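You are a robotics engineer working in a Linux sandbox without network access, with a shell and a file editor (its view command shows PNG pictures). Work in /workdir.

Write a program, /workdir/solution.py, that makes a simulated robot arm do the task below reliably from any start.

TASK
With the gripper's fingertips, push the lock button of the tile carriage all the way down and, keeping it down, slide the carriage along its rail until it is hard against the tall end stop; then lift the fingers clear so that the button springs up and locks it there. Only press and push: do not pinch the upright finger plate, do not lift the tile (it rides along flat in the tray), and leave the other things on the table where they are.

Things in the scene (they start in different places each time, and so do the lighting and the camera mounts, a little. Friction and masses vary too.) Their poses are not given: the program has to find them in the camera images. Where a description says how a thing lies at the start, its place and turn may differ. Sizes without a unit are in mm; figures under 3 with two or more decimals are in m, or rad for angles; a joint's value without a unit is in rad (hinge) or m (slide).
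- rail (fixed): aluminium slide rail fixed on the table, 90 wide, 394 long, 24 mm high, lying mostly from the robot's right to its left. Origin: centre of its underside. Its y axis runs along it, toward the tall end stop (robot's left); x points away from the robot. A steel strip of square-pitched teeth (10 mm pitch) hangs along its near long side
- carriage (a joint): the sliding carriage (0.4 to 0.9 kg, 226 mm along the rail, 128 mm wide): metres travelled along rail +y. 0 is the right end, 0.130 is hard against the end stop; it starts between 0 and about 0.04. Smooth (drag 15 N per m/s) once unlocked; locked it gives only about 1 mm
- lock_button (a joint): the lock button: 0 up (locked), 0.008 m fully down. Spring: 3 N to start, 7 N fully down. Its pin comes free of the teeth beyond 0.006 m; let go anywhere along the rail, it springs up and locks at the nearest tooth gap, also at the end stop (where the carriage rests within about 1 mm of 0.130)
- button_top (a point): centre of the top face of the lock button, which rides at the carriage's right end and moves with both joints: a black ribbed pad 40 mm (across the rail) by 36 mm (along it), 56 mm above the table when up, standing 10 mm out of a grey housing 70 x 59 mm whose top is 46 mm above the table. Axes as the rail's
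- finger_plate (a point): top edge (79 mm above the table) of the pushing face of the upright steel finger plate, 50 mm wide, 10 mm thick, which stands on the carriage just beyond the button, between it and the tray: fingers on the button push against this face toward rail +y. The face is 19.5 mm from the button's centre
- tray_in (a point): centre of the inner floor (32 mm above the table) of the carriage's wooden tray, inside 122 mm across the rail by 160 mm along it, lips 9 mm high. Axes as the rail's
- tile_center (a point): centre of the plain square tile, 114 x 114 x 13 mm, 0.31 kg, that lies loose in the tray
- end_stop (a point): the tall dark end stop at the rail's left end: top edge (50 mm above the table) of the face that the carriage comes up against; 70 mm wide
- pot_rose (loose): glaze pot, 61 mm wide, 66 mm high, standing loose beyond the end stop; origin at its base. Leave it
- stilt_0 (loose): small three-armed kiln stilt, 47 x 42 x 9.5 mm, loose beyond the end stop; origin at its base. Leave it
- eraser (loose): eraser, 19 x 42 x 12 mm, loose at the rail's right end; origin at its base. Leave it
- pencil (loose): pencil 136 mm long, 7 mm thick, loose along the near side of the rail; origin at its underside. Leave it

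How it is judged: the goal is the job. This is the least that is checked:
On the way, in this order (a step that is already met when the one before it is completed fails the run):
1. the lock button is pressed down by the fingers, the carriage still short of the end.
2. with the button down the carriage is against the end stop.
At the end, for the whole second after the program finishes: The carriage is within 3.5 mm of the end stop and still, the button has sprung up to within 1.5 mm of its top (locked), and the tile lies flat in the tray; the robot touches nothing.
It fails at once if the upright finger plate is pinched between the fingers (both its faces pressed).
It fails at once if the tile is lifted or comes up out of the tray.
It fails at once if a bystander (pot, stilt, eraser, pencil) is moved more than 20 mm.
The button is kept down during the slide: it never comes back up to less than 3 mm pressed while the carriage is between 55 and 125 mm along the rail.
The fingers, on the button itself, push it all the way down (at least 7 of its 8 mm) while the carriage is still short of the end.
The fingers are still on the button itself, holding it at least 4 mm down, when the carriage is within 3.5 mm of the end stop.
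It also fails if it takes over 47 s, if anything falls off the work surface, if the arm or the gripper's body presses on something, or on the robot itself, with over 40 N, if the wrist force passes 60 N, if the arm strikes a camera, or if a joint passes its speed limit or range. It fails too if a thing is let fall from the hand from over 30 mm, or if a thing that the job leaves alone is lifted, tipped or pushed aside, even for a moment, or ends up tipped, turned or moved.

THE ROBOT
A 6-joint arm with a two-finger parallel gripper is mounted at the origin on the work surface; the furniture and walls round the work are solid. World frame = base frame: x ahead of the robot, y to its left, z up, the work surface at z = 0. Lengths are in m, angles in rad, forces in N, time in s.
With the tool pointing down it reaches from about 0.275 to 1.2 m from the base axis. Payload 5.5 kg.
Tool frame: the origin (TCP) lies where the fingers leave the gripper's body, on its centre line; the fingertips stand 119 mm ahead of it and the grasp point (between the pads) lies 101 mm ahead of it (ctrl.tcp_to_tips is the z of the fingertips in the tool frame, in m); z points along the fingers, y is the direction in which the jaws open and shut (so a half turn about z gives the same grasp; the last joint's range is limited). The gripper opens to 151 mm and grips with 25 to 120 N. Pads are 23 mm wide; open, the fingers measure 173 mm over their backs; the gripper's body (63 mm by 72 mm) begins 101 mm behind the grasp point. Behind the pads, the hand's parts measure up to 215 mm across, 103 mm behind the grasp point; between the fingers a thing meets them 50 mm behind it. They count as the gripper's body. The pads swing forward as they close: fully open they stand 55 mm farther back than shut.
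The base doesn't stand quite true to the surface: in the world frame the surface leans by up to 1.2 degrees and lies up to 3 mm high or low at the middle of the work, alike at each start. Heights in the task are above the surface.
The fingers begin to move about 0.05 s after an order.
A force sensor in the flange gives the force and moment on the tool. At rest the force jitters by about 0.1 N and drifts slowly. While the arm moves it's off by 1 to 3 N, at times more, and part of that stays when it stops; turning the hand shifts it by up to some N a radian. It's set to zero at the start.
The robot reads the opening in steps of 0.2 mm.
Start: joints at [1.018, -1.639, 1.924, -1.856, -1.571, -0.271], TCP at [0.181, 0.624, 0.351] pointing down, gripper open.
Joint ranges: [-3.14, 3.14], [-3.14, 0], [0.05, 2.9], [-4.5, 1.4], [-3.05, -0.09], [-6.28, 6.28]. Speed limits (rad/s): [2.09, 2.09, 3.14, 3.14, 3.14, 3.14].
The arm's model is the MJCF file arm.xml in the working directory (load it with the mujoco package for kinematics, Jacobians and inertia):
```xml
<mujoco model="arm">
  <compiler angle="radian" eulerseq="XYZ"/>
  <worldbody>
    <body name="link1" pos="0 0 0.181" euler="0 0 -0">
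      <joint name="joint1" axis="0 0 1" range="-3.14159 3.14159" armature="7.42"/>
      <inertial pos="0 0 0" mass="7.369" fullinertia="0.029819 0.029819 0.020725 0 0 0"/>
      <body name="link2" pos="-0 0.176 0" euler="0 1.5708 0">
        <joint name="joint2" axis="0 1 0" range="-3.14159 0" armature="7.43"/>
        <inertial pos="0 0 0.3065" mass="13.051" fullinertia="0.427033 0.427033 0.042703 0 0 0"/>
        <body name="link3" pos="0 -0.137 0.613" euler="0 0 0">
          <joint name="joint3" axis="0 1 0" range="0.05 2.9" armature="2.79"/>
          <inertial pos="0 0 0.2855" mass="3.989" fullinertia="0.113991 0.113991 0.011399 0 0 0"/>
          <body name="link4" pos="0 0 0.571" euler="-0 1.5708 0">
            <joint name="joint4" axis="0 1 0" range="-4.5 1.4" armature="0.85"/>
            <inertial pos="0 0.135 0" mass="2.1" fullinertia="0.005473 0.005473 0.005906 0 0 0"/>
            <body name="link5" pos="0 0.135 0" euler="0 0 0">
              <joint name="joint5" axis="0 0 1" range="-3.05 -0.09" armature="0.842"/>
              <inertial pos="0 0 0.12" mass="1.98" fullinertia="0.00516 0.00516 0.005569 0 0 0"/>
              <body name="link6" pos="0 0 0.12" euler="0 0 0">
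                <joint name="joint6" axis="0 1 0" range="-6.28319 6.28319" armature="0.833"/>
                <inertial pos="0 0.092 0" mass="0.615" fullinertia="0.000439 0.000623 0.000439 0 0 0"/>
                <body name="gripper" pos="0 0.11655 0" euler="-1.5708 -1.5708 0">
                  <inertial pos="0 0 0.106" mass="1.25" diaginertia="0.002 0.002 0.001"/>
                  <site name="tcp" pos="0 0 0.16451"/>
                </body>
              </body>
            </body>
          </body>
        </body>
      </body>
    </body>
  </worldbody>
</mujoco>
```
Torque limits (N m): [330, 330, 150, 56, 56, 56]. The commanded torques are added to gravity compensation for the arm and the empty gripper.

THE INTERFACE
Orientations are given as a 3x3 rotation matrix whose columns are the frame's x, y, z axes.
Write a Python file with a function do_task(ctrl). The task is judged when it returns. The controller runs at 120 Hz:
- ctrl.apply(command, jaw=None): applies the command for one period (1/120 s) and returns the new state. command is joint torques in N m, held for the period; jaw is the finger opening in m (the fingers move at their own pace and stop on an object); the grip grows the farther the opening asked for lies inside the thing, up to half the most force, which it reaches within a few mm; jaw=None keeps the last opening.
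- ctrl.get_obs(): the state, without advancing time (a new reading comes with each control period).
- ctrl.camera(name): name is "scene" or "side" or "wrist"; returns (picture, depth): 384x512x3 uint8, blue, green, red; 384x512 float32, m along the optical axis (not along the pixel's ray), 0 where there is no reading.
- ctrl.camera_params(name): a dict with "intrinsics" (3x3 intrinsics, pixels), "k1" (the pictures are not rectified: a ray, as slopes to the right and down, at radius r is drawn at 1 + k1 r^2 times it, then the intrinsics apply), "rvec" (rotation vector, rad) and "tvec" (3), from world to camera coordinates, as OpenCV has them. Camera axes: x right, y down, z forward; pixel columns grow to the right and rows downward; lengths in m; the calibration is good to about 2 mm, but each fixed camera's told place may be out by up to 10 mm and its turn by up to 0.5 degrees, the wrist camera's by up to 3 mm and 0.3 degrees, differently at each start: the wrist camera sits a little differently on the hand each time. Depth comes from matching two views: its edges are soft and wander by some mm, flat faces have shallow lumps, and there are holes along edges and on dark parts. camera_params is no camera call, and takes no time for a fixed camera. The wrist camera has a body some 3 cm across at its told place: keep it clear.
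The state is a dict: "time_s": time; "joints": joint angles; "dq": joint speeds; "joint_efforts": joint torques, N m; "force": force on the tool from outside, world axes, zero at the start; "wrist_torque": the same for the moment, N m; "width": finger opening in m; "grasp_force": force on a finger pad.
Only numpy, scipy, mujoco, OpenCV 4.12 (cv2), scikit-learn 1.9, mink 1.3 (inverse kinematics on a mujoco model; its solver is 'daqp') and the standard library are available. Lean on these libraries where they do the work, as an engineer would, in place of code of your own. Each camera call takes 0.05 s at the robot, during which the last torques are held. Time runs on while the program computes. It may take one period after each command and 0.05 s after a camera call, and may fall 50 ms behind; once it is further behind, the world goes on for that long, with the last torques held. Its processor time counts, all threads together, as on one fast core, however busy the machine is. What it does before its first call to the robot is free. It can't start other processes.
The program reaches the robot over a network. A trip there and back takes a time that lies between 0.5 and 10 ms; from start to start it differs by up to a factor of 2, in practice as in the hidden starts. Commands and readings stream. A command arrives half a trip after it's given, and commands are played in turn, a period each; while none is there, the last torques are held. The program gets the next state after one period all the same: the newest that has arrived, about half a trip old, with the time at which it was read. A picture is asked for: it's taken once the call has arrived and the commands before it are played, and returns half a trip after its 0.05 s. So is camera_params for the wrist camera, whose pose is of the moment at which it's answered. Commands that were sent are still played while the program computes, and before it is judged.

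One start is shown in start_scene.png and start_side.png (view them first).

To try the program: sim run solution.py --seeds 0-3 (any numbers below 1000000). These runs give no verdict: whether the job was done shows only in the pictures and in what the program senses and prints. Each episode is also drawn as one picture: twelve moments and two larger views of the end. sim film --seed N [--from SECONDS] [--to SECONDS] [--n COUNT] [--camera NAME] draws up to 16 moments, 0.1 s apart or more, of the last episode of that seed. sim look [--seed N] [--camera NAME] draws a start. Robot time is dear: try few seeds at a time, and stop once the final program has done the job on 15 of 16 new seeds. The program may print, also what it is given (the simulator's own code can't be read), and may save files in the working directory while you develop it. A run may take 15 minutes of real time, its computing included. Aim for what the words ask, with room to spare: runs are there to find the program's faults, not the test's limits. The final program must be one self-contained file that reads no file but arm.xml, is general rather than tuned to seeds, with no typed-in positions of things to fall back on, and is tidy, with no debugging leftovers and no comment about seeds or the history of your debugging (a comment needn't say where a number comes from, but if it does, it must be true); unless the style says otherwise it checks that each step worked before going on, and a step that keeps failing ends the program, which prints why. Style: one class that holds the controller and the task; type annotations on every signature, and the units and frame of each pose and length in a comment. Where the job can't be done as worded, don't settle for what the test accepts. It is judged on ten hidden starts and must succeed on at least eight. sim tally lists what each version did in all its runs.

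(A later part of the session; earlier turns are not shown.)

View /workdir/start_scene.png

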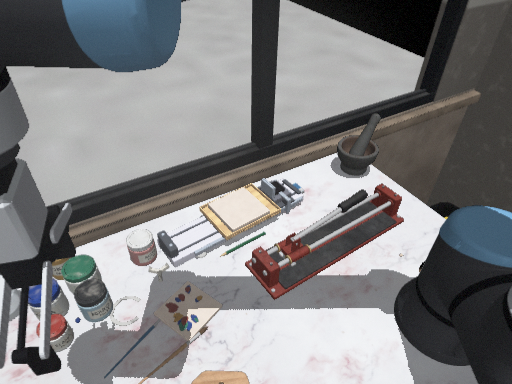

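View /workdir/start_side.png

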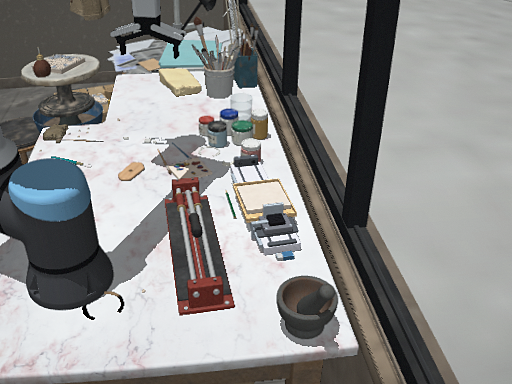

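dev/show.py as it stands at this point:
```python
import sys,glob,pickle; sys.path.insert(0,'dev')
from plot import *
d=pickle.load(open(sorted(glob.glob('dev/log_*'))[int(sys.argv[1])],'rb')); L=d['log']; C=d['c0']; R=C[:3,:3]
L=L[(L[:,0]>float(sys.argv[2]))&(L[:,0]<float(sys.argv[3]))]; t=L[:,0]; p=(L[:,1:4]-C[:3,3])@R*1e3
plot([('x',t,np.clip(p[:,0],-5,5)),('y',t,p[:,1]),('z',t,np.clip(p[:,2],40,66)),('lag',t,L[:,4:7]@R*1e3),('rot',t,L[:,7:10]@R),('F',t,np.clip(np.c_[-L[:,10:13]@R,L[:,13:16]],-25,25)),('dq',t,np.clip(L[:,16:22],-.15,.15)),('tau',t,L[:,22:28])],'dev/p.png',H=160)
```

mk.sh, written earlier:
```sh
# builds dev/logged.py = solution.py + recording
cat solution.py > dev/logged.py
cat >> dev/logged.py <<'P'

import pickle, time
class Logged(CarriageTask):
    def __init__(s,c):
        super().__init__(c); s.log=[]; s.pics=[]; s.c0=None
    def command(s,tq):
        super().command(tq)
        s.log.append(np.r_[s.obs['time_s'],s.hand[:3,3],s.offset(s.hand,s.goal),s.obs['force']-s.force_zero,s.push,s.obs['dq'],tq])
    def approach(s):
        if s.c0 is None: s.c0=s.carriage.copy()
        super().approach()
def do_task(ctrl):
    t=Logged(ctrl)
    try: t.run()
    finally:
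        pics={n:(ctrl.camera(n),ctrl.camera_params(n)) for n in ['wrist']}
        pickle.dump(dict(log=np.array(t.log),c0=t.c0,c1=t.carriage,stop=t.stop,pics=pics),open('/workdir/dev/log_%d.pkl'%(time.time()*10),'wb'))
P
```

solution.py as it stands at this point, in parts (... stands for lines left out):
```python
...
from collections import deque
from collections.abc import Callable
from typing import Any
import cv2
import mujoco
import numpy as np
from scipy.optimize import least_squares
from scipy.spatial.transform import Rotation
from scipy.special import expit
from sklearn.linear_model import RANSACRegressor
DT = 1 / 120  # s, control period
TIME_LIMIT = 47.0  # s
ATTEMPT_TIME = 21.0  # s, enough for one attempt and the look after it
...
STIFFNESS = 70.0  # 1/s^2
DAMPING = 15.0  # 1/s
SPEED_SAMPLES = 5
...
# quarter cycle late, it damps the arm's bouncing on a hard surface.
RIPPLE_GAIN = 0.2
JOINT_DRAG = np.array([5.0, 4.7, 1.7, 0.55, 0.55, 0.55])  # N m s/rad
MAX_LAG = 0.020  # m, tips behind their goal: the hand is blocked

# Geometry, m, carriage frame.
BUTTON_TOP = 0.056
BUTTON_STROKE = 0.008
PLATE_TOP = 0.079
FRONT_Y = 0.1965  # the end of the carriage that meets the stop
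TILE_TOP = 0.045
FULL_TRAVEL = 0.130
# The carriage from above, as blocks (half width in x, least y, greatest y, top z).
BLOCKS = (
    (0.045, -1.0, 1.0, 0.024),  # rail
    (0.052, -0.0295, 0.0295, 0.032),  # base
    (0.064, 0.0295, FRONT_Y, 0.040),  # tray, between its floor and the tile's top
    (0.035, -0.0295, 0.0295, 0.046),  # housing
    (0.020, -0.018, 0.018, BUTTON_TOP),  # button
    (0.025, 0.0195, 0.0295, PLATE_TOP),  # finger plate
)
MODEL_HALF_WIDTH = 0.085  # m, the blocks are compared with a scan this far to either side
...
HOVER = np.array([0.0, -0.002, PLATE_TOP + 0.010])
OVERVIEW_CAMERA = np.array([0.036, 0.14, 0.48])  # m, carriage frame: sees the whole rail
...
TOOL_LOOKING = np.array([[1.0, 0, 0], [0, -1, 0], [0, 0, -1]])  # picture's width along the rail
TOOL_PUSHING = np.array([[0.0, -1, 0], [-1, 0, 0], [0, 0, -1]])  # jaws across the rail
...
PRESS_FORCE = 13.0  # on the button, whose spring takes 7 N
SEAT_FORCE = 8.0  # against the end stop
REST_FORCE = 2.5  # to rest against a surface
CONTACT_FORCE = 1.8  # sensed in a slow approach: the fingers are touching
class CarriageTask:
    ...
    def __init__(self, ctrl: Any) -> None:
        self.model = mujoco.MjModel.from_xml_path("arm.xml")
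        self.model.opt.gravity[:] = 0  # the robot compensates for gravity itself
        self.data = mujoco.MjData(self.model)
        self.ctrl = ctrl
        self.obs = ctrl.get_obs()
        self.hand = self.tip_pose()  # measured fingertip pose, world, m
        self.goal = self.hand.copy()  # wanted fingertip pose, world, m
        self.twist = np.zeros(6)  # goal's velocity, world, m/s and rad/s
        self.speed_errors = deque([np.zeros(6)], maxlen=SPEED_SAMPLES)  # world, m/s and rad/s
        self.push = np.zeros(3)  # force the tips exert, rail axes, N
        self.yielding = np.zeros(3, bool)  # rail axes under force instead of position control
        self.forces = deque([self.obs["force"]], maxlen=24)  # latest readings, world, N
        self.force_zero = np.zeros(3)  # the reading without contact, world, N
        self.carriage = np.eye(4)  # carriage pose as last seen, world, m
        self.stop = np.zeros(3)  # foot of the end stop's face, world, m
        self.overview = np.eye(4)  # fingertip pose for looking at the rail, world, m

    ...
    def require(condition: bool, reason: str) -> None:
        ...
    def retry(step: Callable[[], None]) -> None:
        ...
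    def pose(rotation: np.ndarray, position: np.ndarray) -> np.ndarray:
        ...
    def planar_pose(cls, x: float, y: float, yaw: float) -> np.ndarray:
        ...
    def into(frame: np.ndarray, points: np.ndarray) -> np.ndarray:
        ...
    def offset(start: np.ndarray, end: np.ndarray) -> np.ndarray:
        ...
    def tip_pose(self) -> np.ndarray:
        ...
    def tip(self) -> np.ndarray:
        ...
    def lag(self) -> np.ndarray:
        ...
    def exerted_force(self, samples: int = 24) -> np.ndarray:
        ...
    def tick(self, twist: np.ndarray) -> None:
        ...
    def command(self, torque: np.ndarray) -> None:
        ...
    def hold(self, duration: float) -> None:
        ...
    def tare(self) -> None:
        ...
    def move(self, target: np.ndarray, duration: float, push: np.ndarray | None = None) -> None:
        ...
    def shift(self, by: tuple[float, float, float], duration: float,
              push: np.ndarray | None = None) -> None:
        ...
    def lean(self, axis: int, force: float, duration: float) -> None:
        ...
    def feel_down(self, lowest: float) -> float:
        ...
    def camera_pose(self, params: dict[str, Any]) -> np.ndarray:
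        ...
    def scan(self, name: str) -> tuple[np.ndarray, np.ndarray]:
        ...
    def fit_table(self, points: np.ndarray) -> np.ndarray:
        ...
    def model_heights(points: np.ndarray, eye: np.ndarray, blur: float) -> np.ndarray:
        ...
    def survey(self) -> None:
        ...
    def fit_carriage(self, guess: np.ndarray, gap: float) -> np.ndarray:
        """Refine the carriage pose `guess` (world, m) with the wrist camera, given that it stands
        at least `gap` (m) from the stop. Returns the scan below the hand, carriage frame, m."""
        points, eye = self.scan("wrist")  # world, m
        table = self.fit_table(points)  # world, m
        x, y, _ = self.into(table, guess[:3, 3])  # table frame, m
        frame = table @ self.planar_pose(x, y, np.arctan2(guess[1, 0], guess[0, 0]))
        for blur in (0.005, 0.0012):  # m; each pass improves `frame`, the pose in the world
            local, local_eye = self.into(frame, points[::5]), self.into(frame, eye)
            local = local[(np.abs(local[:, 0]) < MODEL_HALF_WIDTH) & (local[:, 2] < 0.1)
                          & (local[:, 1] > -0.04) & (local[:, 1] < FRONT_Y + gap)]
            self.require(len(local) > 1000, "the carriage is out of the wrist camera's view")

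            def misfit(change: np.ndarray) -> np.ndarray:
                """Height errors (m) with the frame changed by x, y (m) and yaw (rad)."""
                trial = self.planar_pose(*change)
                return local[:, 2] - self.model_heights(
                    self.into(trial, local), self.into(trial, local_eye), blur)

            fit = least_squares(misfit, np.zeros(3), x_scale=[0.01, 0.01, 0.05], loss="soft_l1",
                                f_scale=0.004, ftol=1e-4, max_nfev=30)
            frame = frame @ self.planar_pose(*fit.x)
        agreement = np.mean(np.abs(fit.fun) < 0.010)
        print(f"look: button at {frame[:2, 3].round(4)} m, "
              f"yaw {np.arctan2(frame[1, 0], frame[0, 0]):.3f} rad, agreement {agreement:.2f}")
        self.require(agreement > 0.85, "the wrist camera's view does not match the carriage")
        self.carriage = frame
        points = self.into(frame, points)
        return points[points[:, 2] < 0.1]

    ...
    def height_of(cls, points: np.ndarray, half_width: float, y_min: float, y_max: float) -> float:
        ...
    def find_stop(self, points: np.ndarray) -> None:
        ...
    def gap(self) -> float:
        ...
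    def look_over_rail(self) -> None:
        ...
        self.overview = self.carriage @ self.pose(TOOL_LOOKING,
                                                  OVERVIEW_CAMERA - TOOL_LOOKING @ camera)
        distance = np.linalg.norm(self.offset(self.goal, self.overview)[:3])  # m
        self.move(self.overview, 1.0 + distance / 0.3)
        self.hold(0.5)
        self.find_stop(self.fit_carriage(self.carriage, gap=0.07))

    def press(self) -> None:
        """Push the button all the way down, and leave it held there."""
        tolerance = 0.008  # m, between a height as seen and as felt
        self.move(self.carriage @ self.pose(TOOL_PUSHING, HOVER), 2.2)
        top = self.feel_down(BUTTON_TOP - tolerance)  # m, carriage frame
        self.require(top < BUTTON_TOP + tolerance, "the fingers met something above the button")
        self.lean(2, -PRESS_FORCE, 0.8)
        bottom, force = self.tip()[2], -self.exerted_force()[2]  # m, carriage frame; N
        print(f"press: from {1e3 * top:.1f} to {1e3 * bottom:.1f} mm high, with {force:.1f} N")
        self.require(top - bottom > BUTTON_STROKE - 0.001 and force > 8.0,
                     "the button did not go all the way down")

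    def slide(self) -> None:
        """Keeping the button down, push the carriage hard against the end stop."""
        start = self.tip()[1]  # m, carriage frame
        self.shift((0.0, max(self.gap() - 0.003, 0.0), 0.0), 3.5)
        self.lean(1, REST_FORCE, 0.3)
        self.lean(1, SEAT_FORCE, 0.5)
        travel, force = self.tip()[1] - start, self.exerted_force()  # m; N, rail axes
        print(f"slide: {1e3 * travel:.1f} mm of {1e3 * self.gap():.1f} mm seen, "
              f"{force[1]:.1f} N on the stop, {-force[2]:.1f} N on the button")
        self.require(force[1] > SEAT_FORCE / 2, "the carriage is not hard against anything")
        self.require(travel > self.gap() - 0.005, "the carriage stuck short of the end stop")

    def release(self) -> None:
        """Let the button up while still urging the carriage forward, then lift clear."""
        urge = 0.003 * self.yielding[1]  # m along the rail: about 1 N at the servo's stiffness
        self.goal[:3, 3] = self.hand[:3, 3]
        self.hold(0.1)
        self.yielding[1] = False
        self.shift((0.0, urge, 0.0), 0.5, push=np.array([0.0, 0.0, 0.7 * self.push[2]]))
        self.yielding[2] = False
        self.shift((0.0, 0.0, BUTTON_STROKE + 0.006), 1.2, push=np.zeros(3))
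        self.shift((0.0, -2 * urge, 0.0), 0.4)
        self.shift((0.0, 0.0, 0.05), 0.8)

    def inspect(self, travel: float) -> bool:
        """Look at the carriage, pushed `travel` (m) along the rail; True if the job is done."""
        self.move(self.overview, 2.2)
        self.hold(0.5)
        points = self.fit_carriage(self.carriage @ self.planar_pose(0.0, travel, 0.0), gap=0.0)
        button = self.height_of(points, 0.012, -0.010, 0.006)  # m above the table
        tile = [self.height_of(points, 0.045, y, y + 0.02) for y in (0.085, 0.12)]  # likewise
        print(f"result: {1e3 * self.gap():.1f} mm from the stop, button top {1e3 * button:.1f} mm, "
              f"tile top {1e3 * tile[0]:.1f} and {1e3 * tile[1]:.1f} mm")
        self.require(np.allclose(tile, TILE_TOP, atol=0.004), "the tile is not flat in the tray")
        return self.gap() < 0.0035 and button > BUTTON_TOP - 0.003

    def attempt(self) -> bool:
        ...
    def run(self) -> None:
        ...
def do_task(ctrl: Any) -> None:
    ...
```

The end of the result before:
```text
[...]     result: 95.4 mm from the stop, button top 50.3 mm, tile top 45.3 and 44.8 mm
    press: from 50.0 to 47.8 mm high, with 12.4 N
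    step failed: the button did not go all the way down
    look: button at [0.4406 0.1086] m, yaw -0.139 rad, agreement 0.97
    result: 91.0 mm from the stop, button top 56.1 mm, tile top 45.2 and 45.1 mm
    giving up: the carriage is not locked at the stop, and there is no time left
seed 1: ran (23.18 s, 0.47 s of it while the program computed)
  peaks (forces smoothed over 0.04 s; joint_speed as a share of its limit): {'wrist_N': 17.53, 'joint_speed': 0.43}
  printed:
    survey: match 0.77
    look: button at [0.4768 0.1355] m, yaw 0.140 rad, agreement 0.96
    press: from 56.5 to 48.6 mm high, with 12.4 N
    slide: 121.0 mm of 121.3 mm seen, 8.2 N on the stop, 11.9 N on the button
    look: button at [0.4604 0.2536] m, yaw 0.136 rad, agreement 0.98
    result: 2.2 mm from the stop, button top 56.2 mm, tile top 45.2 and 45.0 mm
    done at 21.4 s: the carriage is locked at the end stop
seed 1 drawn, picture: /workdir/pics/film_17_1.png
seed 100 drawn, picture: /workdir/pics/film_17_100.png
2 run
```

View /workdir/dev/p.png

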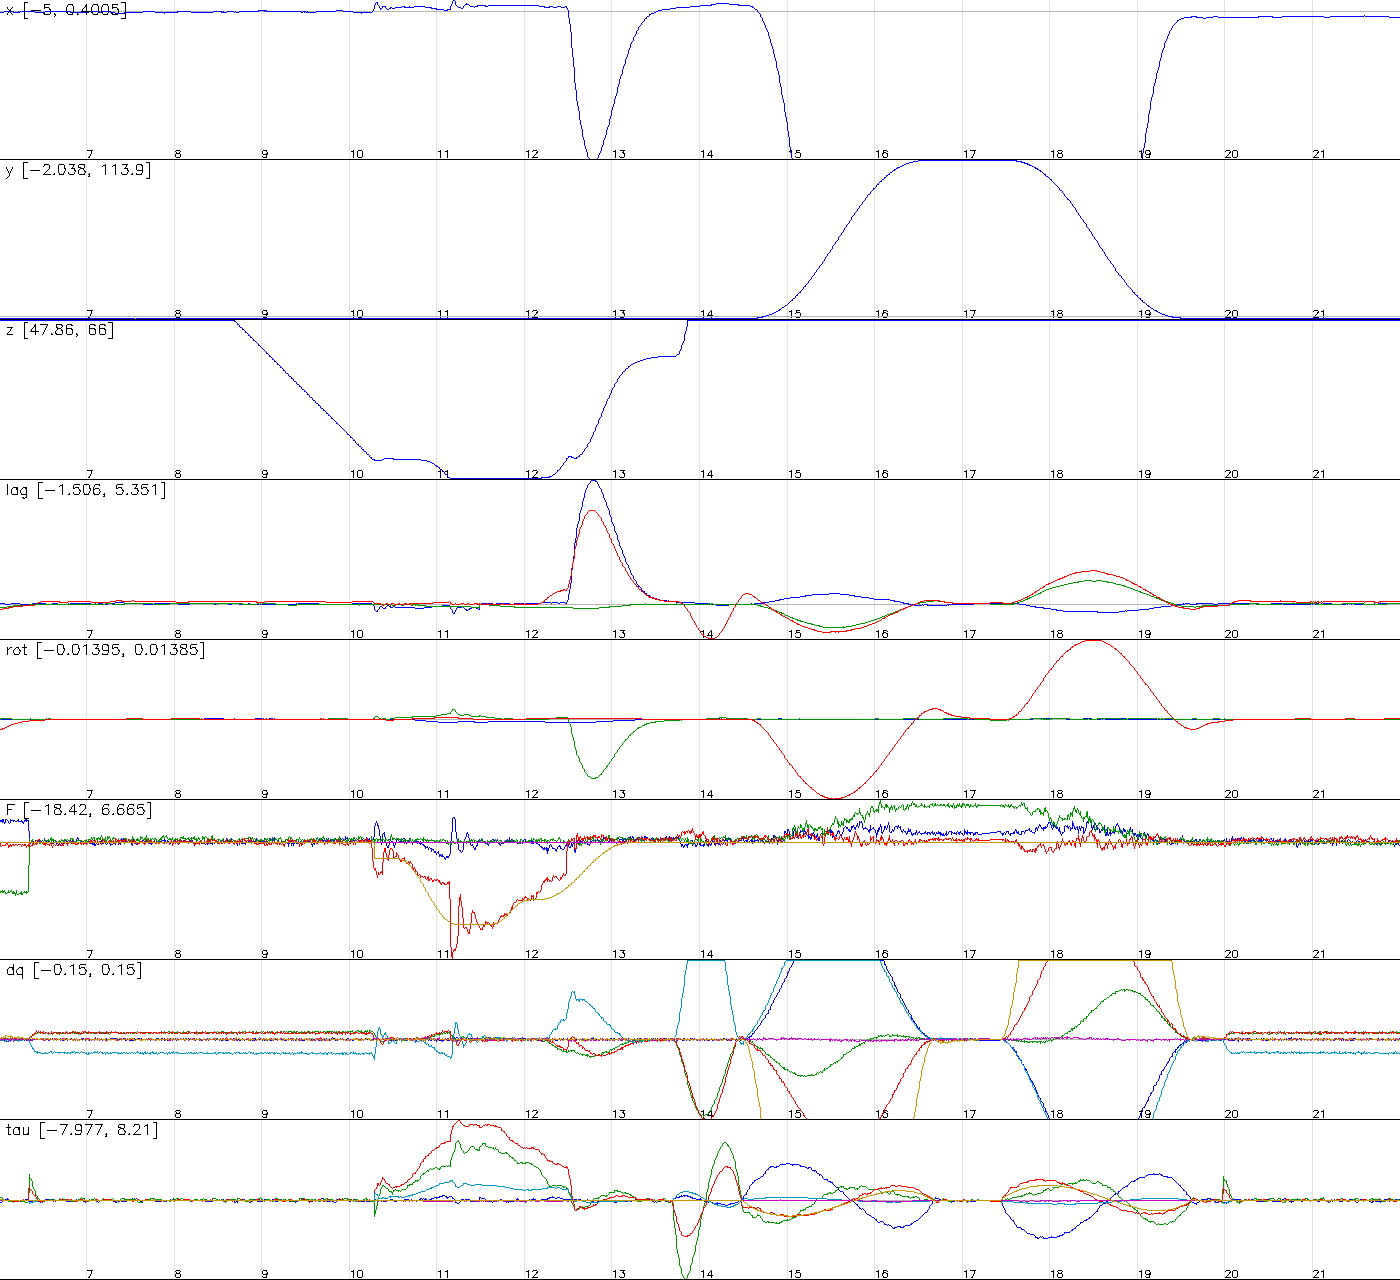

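```bash
cd /workdir; python - <<'E'
s=open('solution.py').read()
def rep(a,b):
    global s
    assert s.count(a)==1,(s.count(a),a); s=s.replace(a,b)
def between(a,b,new):
    global s
    i=s.index(a); j=s.index(b,i); s=s[:i]+new+s[j:]
rep("BUTTON_STROKE = 0.008\n","BUTTON_DOWN = 0.048  # its top when fully pressed\n")
rep("        self.stop = np.zeros(3)","        self.button_height = BUTTON_TOP  # the button's top as last seen, carriage frame, m\n        self.stop = np.zeros(3)")
rep("        return points[points[:, 2] < 0.1]\n","        points = points[points[:, 2] < 0.1]\n        self.button_height = self.height_of(points, 0.012, -0.010, 0.006)\n        return points\n")
between("    def press(","    def slide(",'''    def press(self) -> None:
        """Push the button all the way down, and leave it held there. It may be part of the way
        down already, if its pin rests on a tooth."""
        tolerance = 0.008  # m, between a height as seen and as felt
        stroke = min(self.button_height, BUTTON_TOP) - BUTTON_DOWN  # m, still to go
        self.move(self.carriage @ self.pose(TOOL_PUSHING, HOVER), 2.2)
        top = self.feel_down(self.button_height - tolerance)  # m, carriage frame
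        self.require(top < BUTTON_TOP + tolerance, "the fingers met something above the button")
        self.lean(2, -PRESS_FORCE, 0.8)
        pressed, force = top - self.tip()[2], -self.exerted_force()[2]  # m, N
        print(f"press: {1e3 * pressed:.1f} mm of {1e3 * stroke:.1f} mm seen, with {force:.1f} N")
        self.require(pressed > stroke - 0.0015 and force > 8.0,
                     "the button did not go all the way down")

''')
rep("BUTTON_STROKE + 0.006), 1.2","BUTTON_TOP - BUTTON_DOWN + 0.006), 1.2")
between("        button = self.height_of","        self.require(np.allclose(tile",'''        tile = [self.height_of(points, 0.045, y, y + 0.02) for y in (0.085, 0.12)]  # m above table
        print(f"result: {1e3 * self.gap():.1f} mm from the stop, "
              f"button top {1e3 * self.button_height:.1f} mm, "
              f"tile top {1e3 * tile[0]:.1f} and {1e3 * tile[1]:.1f} mm")
''')
rep("and button > BUTTON_TOP - 0.003","and self.button_height > BUTTON_TOP - 0.0015")
open('solution.py','w').write(s)
E
awk 'length>100' solution.py; grep -n STROKE solution.py; sh dev/mk.sh; sim run dev/logged.py --seeds 100;  python dev/show.py -1 6 22
```

View /workdir/dev/p.png

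```text
seed 100: ran (23.76 s, 0.52 s of it while the program computed)
  peaks (forces smoothed over 0.04 s; joint_speed as a share of its limit): {'wrist_N': 15.97, 'joint_speed': 0.4}
  printed:
    survey: match 0.78
    look: button at [0.4403 0.1038] m, yaw -0.136 rad, agreement 0.97
    press: 2.1 mm of 2.1 mm seen, with 12.7 N
    slide: 95.1 mm of 95.8 mm seen, 8.4 N on the stop, 12.4 N on the button
    look: button at [0.453  0.1967] m, yaw -0.143 rad, agreement 0.97
    result: 2.0 mm from the stop, button top 56.4 mm, tile top 44.9 and 45.1 mm
    done at 21.9 s: the carriage is locked at the end stop
seed 100 drawn, picture: /workdir/pics/film_18_100.png
1 run
```

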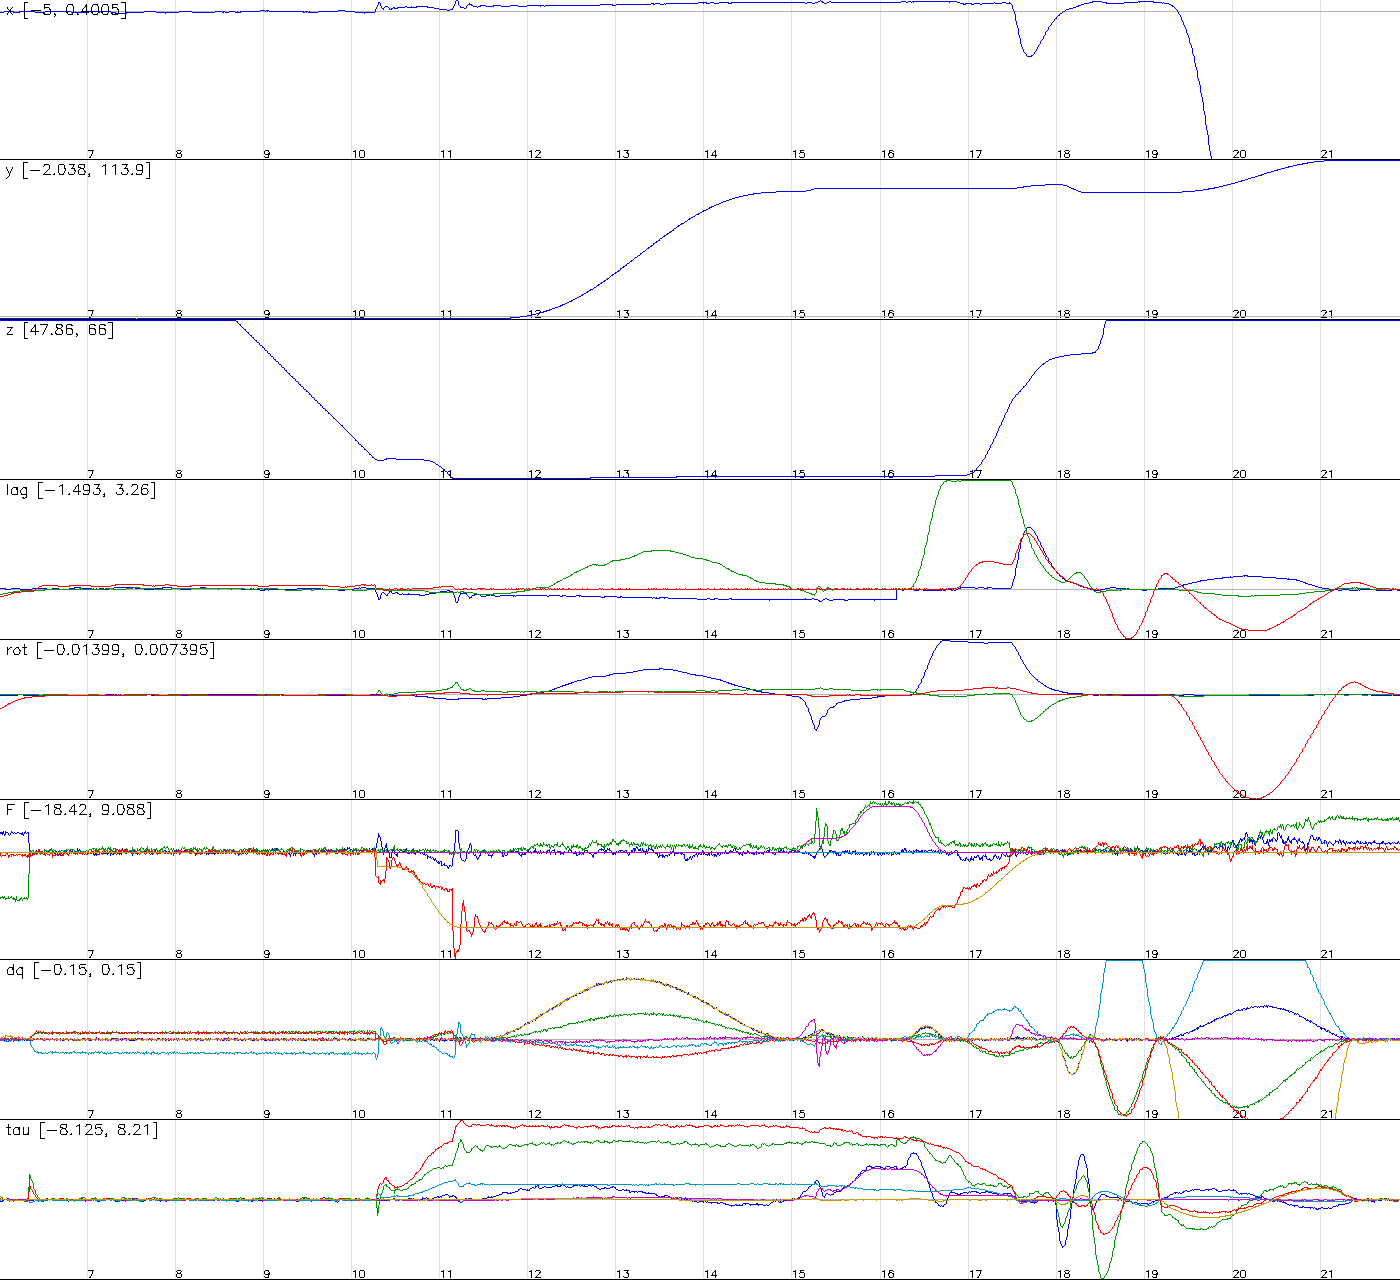

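```bash
cd /workdir; sim run solution.py --seeds 200-205 | tee dev/b1.txt
```

```text
seed 200: ran (23.42 s, 0.65 s of it while the program computed)
  peaks (forces smoothed over 0.04 s; joint_speed as a share of its limit): {'wrist_N': 17.85, 'joint_speed': 0.39}
  printed:
    survey: match 0.74
    look: button at [0.4534 0.1106] m, yaw -0.088 rad, agreement 0.97
    press: 7.9 mm of 8.0 mm seen, with 13.5 N
    slide: 110.4 mm of 109.7 mm seen, 8.6 N on the stop, 12.4 N on the button
    look: button at [0.4631 0.2186] m, yaw -0.094 rad, agreement 0.97
    result: 1.3 mm from the stop, button top 55.9 mm, tile top 44.9 and 44.7 mm
    done at 21.6 s: the carriage is locked at the end stop
seed 201: ran (23.52 s, 0.65 s of it while the program computed)
  peaks (forces smoothed over 0.04 s; joint_speed as a share of its limit): {'wrist_N': 16.53, 'joint_speed': 0.4}
  printed:
    survey: match 0.76
    look: button at [0.4594 0.0585] m, yaw 0.026 rad, agreement 0.97
    press: 2.2 mm of 2.4 mm seen, with 12.7 N
    slide: 105.4 mm of 106.4 mm seen, 8.3 N on the stop, 12.4 N on the button
    look: button at [0.4567 0.1629] m, yaw 0.025 rad, agreement 0.97
    result: 2.0 mm from the stop, button top 56.4 mm, tile top 45.2 and 45.1 mm
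    done at 21.7 s: the carriage is locked at the end stop
seed 202: ran (23.89 s, 0.58 s of it while the program computed)
  peaks (forces smoothed over 0.04 s; joint_speed as a share of its limit): {'wrist_N': 16.62, 'joint_speed': 0.43}
  printed:
    survey: match 0.76
    look: button at [ 0.4769 -0.028 ] m, yaw 0.061 rad, agreement 0.96
    press: 8.0 mm of 7.5 mm seen, with 12.7 N
    slide: 120.1 mm of 119.8 mm seen, 8.3 N on the stop, 12.1 N on the button
    look: button at [0.4698 0.0901] m, yaw 0.056 rad, agreement 0.97
    result: 1.5 mm from the stop, button top 56.0 mm, tile top 45.0 and 44.6 mm
    done at 22.1 s: the carriage is locked at the end stop
seed 203: ran (23.08 s, 0.74 s of it while the program computed)
  peaks (forces smoothed over 0.04 s; joint_speed as a share of its limit): {'wrist_N': 16.77, 'joint_speed': 0.4}
  printed:
    survey: match 0.78
    look: button at [0.4486 0.0771] m, yaw -0.077 rad, agreement 0.96
    press: 7.9 mm of 7.9 mm seen, with 11.9 N
    slide: 120.8 mm of 122.0 mm seen, 8.3 N on the stop, 12.1 N on the button
    look: button at [0.458  0.1963] m, yaw -0.081 rad, agreement 0.98
    result: 2.5 mm from the stop, button top 56.3 mm, tile top 45.4 and 45.1 mm
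    done at 21.3 s: the carriage is locked at the end stop
seed 204: ran (23.83 s, 0.7 s of it while the program computed)
  peaks (forces smoothed over 0.04 s; joint_speed as a share of its limit): {'wrist_N': 16.84, 'joint_speed': 0.43}
  printed:
    survey: match 0.77
    look: button at [0.4622 0.053 ] m, yaw -0.078 rad, agreement 0.97
    press: 7.9 mm of 8.0 mm seen, with 12.5 N
    slide: 129.9 mm of 128.3 mm seen, 8.4 N on the stop, 12.3 N on the button
    look: button at [0.472  0.1808] m, yaw -0.084 rad, agreement 0.97
    result: 0.2 mm from the stop, button top 56.2 mm, tile top 44.8 and 44.8 mm
    done at 22.1 s: the carriage is locked at the end stop
seed 205: ran (23.85 s, 0.47 s of it while the program computed)
  peaks (forces smoothed over 0.04 s; joint_speed as a share of its limit): {'wrist_N': 16.68, 'joint_speed': 0.42}
  printed:
    survey: match 0.78
    look: button at [0.451  0.1474] m, yaw -0.093 rad, agreement 0.97
    press: 2.1 mm of 2.0 mm seen, with 12.3 N
    slide: 115.1 mm of 112.3 mm seen, 8.0 N on the stop, 12.4 N on the button
    look: button at [0.4613 0.2599] m, yaw -0.099 rad, agreement 0.97
    result: -0.7 mm from the stop, button top 55.5 mm, tile top 44.6 and 44.7 mm
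    done at 22.1 s: the carriage is locked at the end stop
seed 200 drawn, picture: /workdir/pics/film_24_200.png
seed 201 drawn, picture: /workdir/pics/film_24_201.png
seed 202 drawn, picture: /workdir/pics/film_24_202.png
seed 203 drawn, picture: /workdir/pics/film_24_203.png
seed 204 drawn, picture: /workdir/pics/film_24_204.png
seed 205 drawn, picture: /workdir/pics/film_24_205.png
6 run
```

```bash
cd /workdir; sim run solution.py --seeds 206-215 | tee dev/b2.txt | grep -v -e survey -e drawn; python - <<'E'
import cv2,glob,numpy as np
ims=[]
for s in range(200,216):
    im=cv2.imread(glob.glob('pics/film_*_%d.png'%s)[0])[700:910,:560].copy(); cv2.putText(im,str(s),(5,200),0,.6,(0,0,255),2); ims.append(im)
ims+=[0*ims[0]]*2
cv2.imwrite('dev/w.png',np.vstack([np.hstack(ims[i:i+3]) for i in range(0,18,3)]))
E
sim tally
```

View /workdir/dev/w.png

```text
seed 206: ran (23.84 s, 0.64 s of it while the program computed)
  peaks (forces smoothed over 0.04 s; joint_speed as a share of its limit): {'wrist_N': 16.72, 'joint_speed': 0.42}
  printed:
    look: button at [0.4502 0.0031] m, yaw -0.047 rad, agreement 0.97
    press: 7.9 mm of 8.0 mm seen, with 13.1 N
    slide: 99.6 mm of 98.9 mm seen, 8.0 N on the stop, 12.1 N on the button
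    look: button at [0.455  0.1011] m, yaw -0.049 rad, agreement 0.98
    result: 0.7 mm from the stop, button top 56.2 mm, tile top 45.0 and 44.7 mm
    done at 22.0 s: the carriage is locked at the end stop
seed 207: ran (23.98 s, 0.53 s of it while the program computed)
  peaks (forces smoothed over 0.04 s; joint_speed as a share of its limit): {'wrist_N': 16.74, 'joint_speed': 0.41}
  printed:
    look: button at [0.4761 0.0269] m, yaw 0.021 rad, agreement 0.97
    press: 7.9 mm of 8.0 mm seen, with 14.0 N
    slide: 100.0 mm of 97.9 mm seen, 8.6 N on the stop, 13.2 N on the button
    look: button at [0.474  0.1249] m, yaw 0.016 rad, agreement 0.97
    result: -0.2 mm from the stop, button top 56.1 mm, tile top 44.9 and 44.5 mm
    done at 22.2 s: the carriage is locked at the end stop
seed 208: ran (23.84 s, 0.62 s of it while the program computed)
  peaks (forces smoothed over 0.04 s; joint_speed as a share of its limit): {'wrist_N': 16.62, 'joint_speed': 0.41}
  printed:
    look: button at [0.4948 0.1515] m, yaw 0.014 rad, agreement 0.96
    press: 7.9 mm of 7.7 mm seen, with 13.1 N
    slide: 100.1 mm of 99.6 mm seen, 8.5 N on the stop, 13.3 N on the button
    look: button at [0.4934 0.2499] m, yaw 0.009 rad, agreement 0.97
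    result: 1.2 mm from the stop, button top 56.2 mm, tile top 44.6 and 44.4 mm
    done at 22.1 s: the carriage is locked at the end stop
seed 209: ran (24.25 s, 0.51 s of it while the program computed)
  peaks (forces smoothed over 0.04 s; joint_speed as a share of its limit): {'wrist_N': 15.89, 'joint_speed': 0.42}
  printed:
    look: button at [0.4293 0.0819] m, yaw -0.142 rad, agreement 0.97
    press: 2.1 mm of 1.7 mm seen, with 13.1 N
    slide: 125.3 mm of 123.4 mm seen, 7.7 N on the stop, 12.0 N on the button
    look: button at [0.4468 0.2038] m, yaw -0.147 rad, agreement 0.97
    result: 0.2 mm from the stop, button top 55.8 mm, tile top 44.7 and 44.7 mm
    done at 22.5 s: the carriage is locked at the end stop
seed 210: ran (23.38 s, 0.57 s of it while the program computed)
  peaks (forces smoothed over 0.04 s; joint_speed as a share of its limit): {'wrist_N': 16.43, 'joint_speed': 0.43}
  printed:
    look: button at [0.4461 0.0701] m, yaw 0.039 rad, agreement 0.97
    press: 8.0 mm of 8.0 mm seen, with 13.4 N
    slide: 129.8 mm of 130.9 mm seen, 8.3 N on the stop, 12.4 N on the button
    look: button at [0.4412 0.199 ] m, yaw 0.033 rad, agreement 0.97
    result: 2.0 mm from the stop, button top 56.0 mm, tile top 44.8 and 44.7 mm
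    done at 21.6 s: the carriage is locked at the end stop
seed 211: ran (23.67 s, 0.64 s of it while the program computed)
  peaks (forces smoothed over 0.04 s; joint_speed as a share of its limit): {'wrist_N': 16.91, 'joint_speed': 0.41}
  printed:
    look: button at [0.4992 0.126 ] m, yaw 0.042 rad, agreement 0.97
    press: 7.9 mm of 8.0 mm seen, with 13.1 N
    slide: 120.2 mm of 119.9 mm seen, 9.0 N on the stop, 13.4 N on the button
    look: button at [0.4946 0.2446] m, yaw 0.040 rad, agreement 0.97
    result: 1.2 mm from the stop, button top 56.0 mm, tile top 44.9 and 44.9 mm
    done at 21.9 s: the carriage is locked at the end stop
seed 212: ran (23.22 s, 0.55 s of it while the program computed)
  peaks (forces smoothed over 0.04 s; joint_speed as a share of its limit): {'wrist_N': 16.7, 'joint_speed': 0.44}
  printed:
    look: button at [0.4498 0.1184] m, yaw 0.087 rad, agreement 0.97
    press: 8.0 mm of 8.0 mm seen, with 12.8 N
    slide: 120.2 mm of 121.2 mm seen, 8.4 N on the stop, 12.8 N on the button
    look: button at [0.4395 0.237 ] m, yaw 0.086 rad, agreement 0.97
    result: 2.1 mm from the stop, button top 55.9 mm, tile top 44.9 and 44.9 mm
    done at 21.4 s: the carriage is locked at the end stop
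seed 213: ran (23.69 s, 0.58 s of it while the program computed)
  peaks (forces smoothed over 0.04 s; joint_speed as a share of its limit): {'wrist_N': 16.61, 'joint_speed': 0.41}
  printed:
    look: button at [0.457 0.098] m, yaw -0.036 rad, agreement 0.97
    press: 7.9 mm of 8.0 mm seen, with 12.4 N
    slide: 119.9 mm of 119.4 mm seen, 8.5 N on the stop, 13.6 N on the button
    look: button at [0.4614 0.2158] m, yaw -0.034 rad, agreement 0.97
    result: 1.6 mm from the stop, button top 55.9 mm, tile top 44.8 and 44.8 mm
    done at 21.9 s: the carriage is locked at the end stop
seed 214: ran (23.07 s, 0.55 s of it while the program computed)
  peaks (forces smoothed over 0.04 s; joint_speed as a share of its limit): {'wrist_N': 16.9, 'joint_speed': 0.42}
  printed:
    look: button at [0.4692 0.1426] m, yaw 0.121 rad, agreement 0.97
    press: 8.0 mm of 8.0 mm seen, with 12.4 N
    slide: 109.3 mm of 110.1 mm seen, 8.8 N on the stop, 13.0 N on the button
    look: button at [0.4557 0.2502] m, yaw 0.114 rad, agreement 0.98
    result: 1.7 mm from the stop, button top 55.9 mm, tile top 44.9 and 45.2 mm
    done at 21.3 s: the carriage is locked at the end stop
seed 215: ran (23.41 s, 0.57 s of it while the program computed)
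  peaks (forces smoothed over 0.04 s; joint_speed as a share of its limit): {'wrist_N': 17.71, 'joint_speed': 0.4}
  printed:
    look: button at [0.4804 0.0807] m, yaw 0.112 rad, agreement 0.97
    press: 8.0 mm of 8.0 mm seen, with 13.3 N
    slide: 109.1 mm of 109.1 mm seen, 7.7 N on the stop, 12.2 N on the button
    look: button at [0.4683 0.188 ] m, yaw 0.105 rad, agreement 0.97
    result: 1.2 mm from the stop, button top 56.1 mm, tile top 44.9 and 44.9 mm
    done at 21.7 s: the carriage is locked at the end stop
10 run
version 1, dev/grab.py: 1 runs, on seeds 0; peak wrist force 0 N, highest fall 0 mm, largest shift of a thing to be left alone 0 mm
version 2, dev/explore.py: 2 runs, on seeds 1-2; peak wrist force 61 N, highest fall 0 mm, largest shift of a thing to be left alone 0 mm
version 3, dev/explore2.py: 1 runs, on seeds 2; peak wrist force 61 N, highest fall 0 mm, largest shift of a thing to be left alone 0 mm
version 4, dev/logged.py: 1 runs, on seeds 2; peak wrist force 14 N, highest fall 0 mm, largest shift of a thing to be left alone 0 mm
version 5, dev/logged.py: 1 runs, on seeds 2; peak wrist force 17 N, highest fall 0 mm, largest shift of a thing to be left alone 0 mm
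version 6, dev/variants.py: 1 runs, on seeds 2; peak wrist force 18 N, highest fall 0 mm, largest shift of a thing to be left alone 0 mm
version 7, dev/logged.py: 3 runs, on seeds 0-1,3; peak wrist force 18 N, highest fall 0 mm, largest shift of a thing to be left alone 0 mm
version 8, solution.py: 4 runs, on seeds 100-103; peak wrist force 20 N, highest fall 0 mm, largest shift of a thing to be left alone 0 mm
version 9, dev/logged.py: 1 runs, on seeds 100; peak wrist force 19 N, highest fall 0 mm, largest shift of a thing to be left alone 0 mm
version 10, dev/logged.py: 2 runs, on seeds 1,100; peak wrist force 18 N, highest fall 0 mm, largest shift of a thing to be left alone 0 mm
version 11, dev/logged.py: 1 runs, on seeds 100; peak wrist force 16 N, highest fall 0 mm, largest shift of a thing to be left alone 0 mm
version 12, solution.py as it stands: 16 runs, on seeds 200-215; peak wrist force 18 N, highest fall 0 mm, largest shift of a thing to be left alone 0 mm
```

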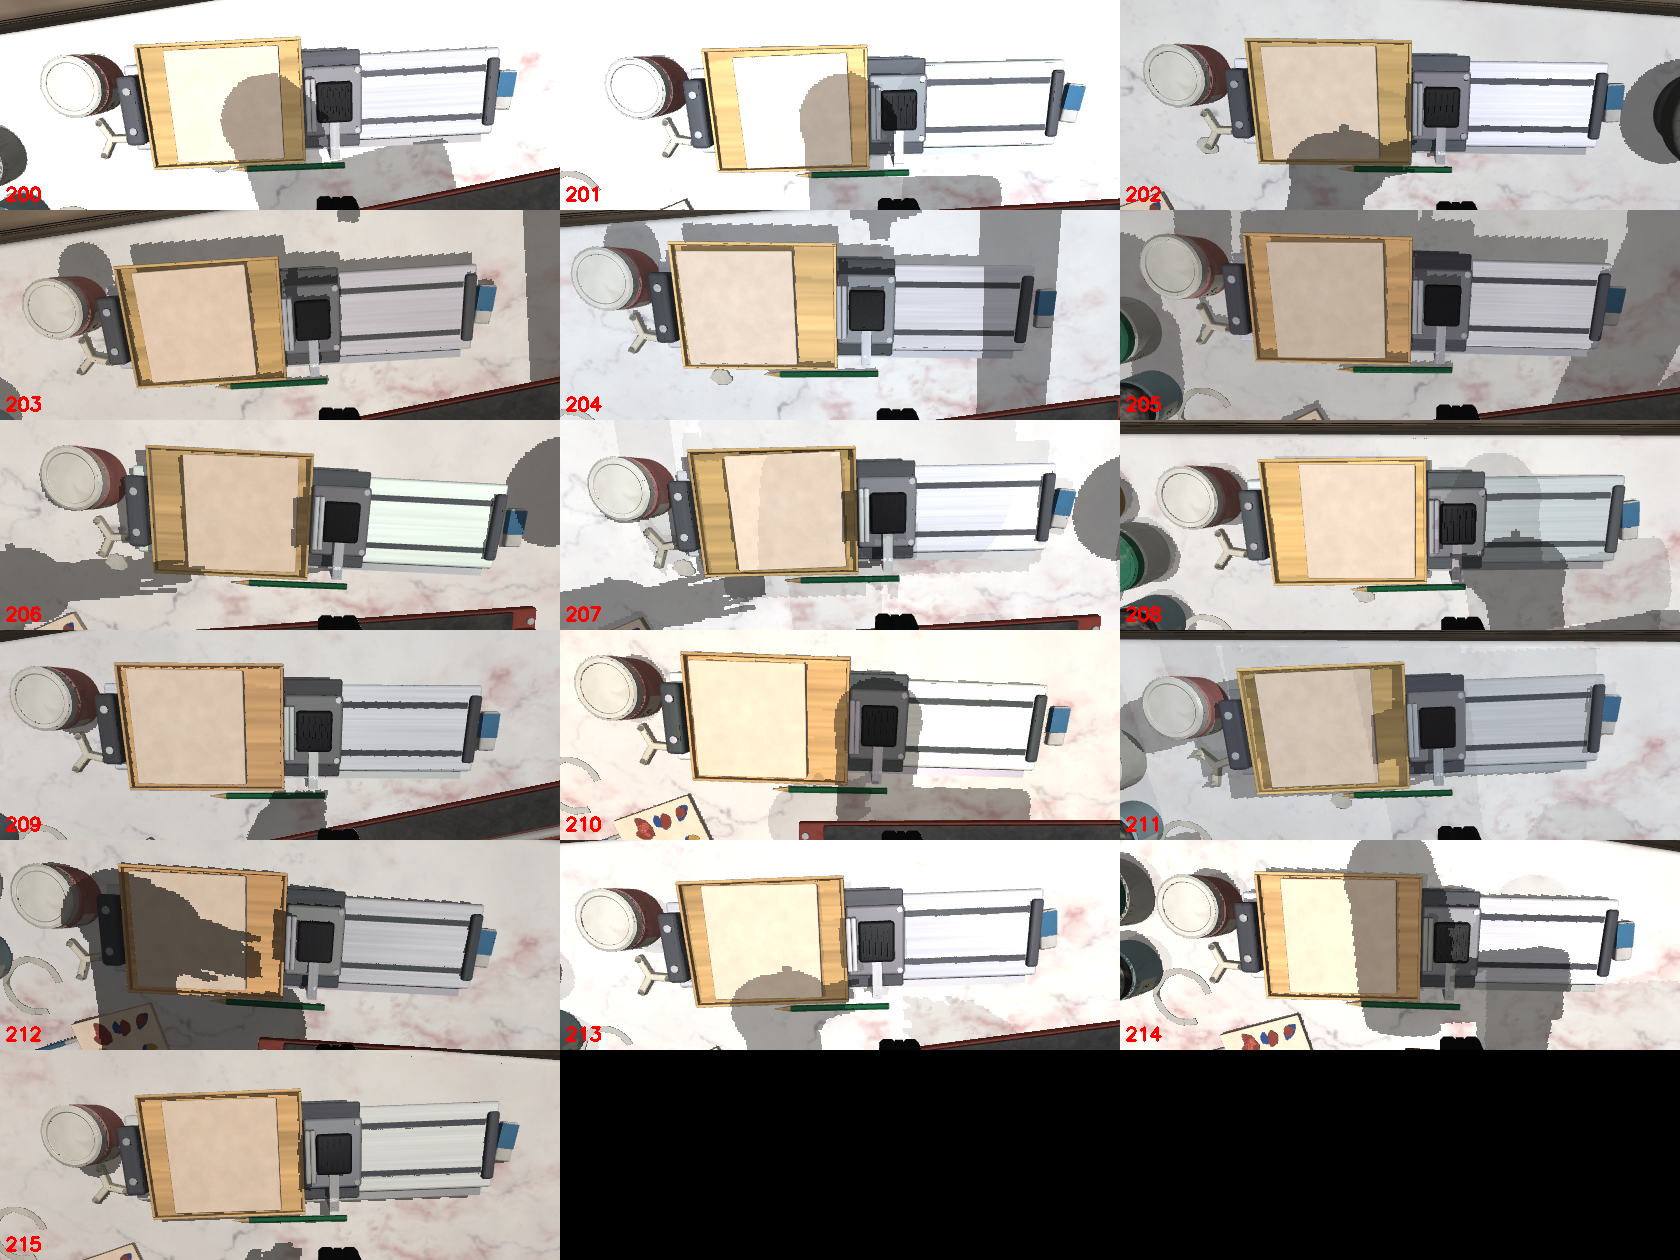

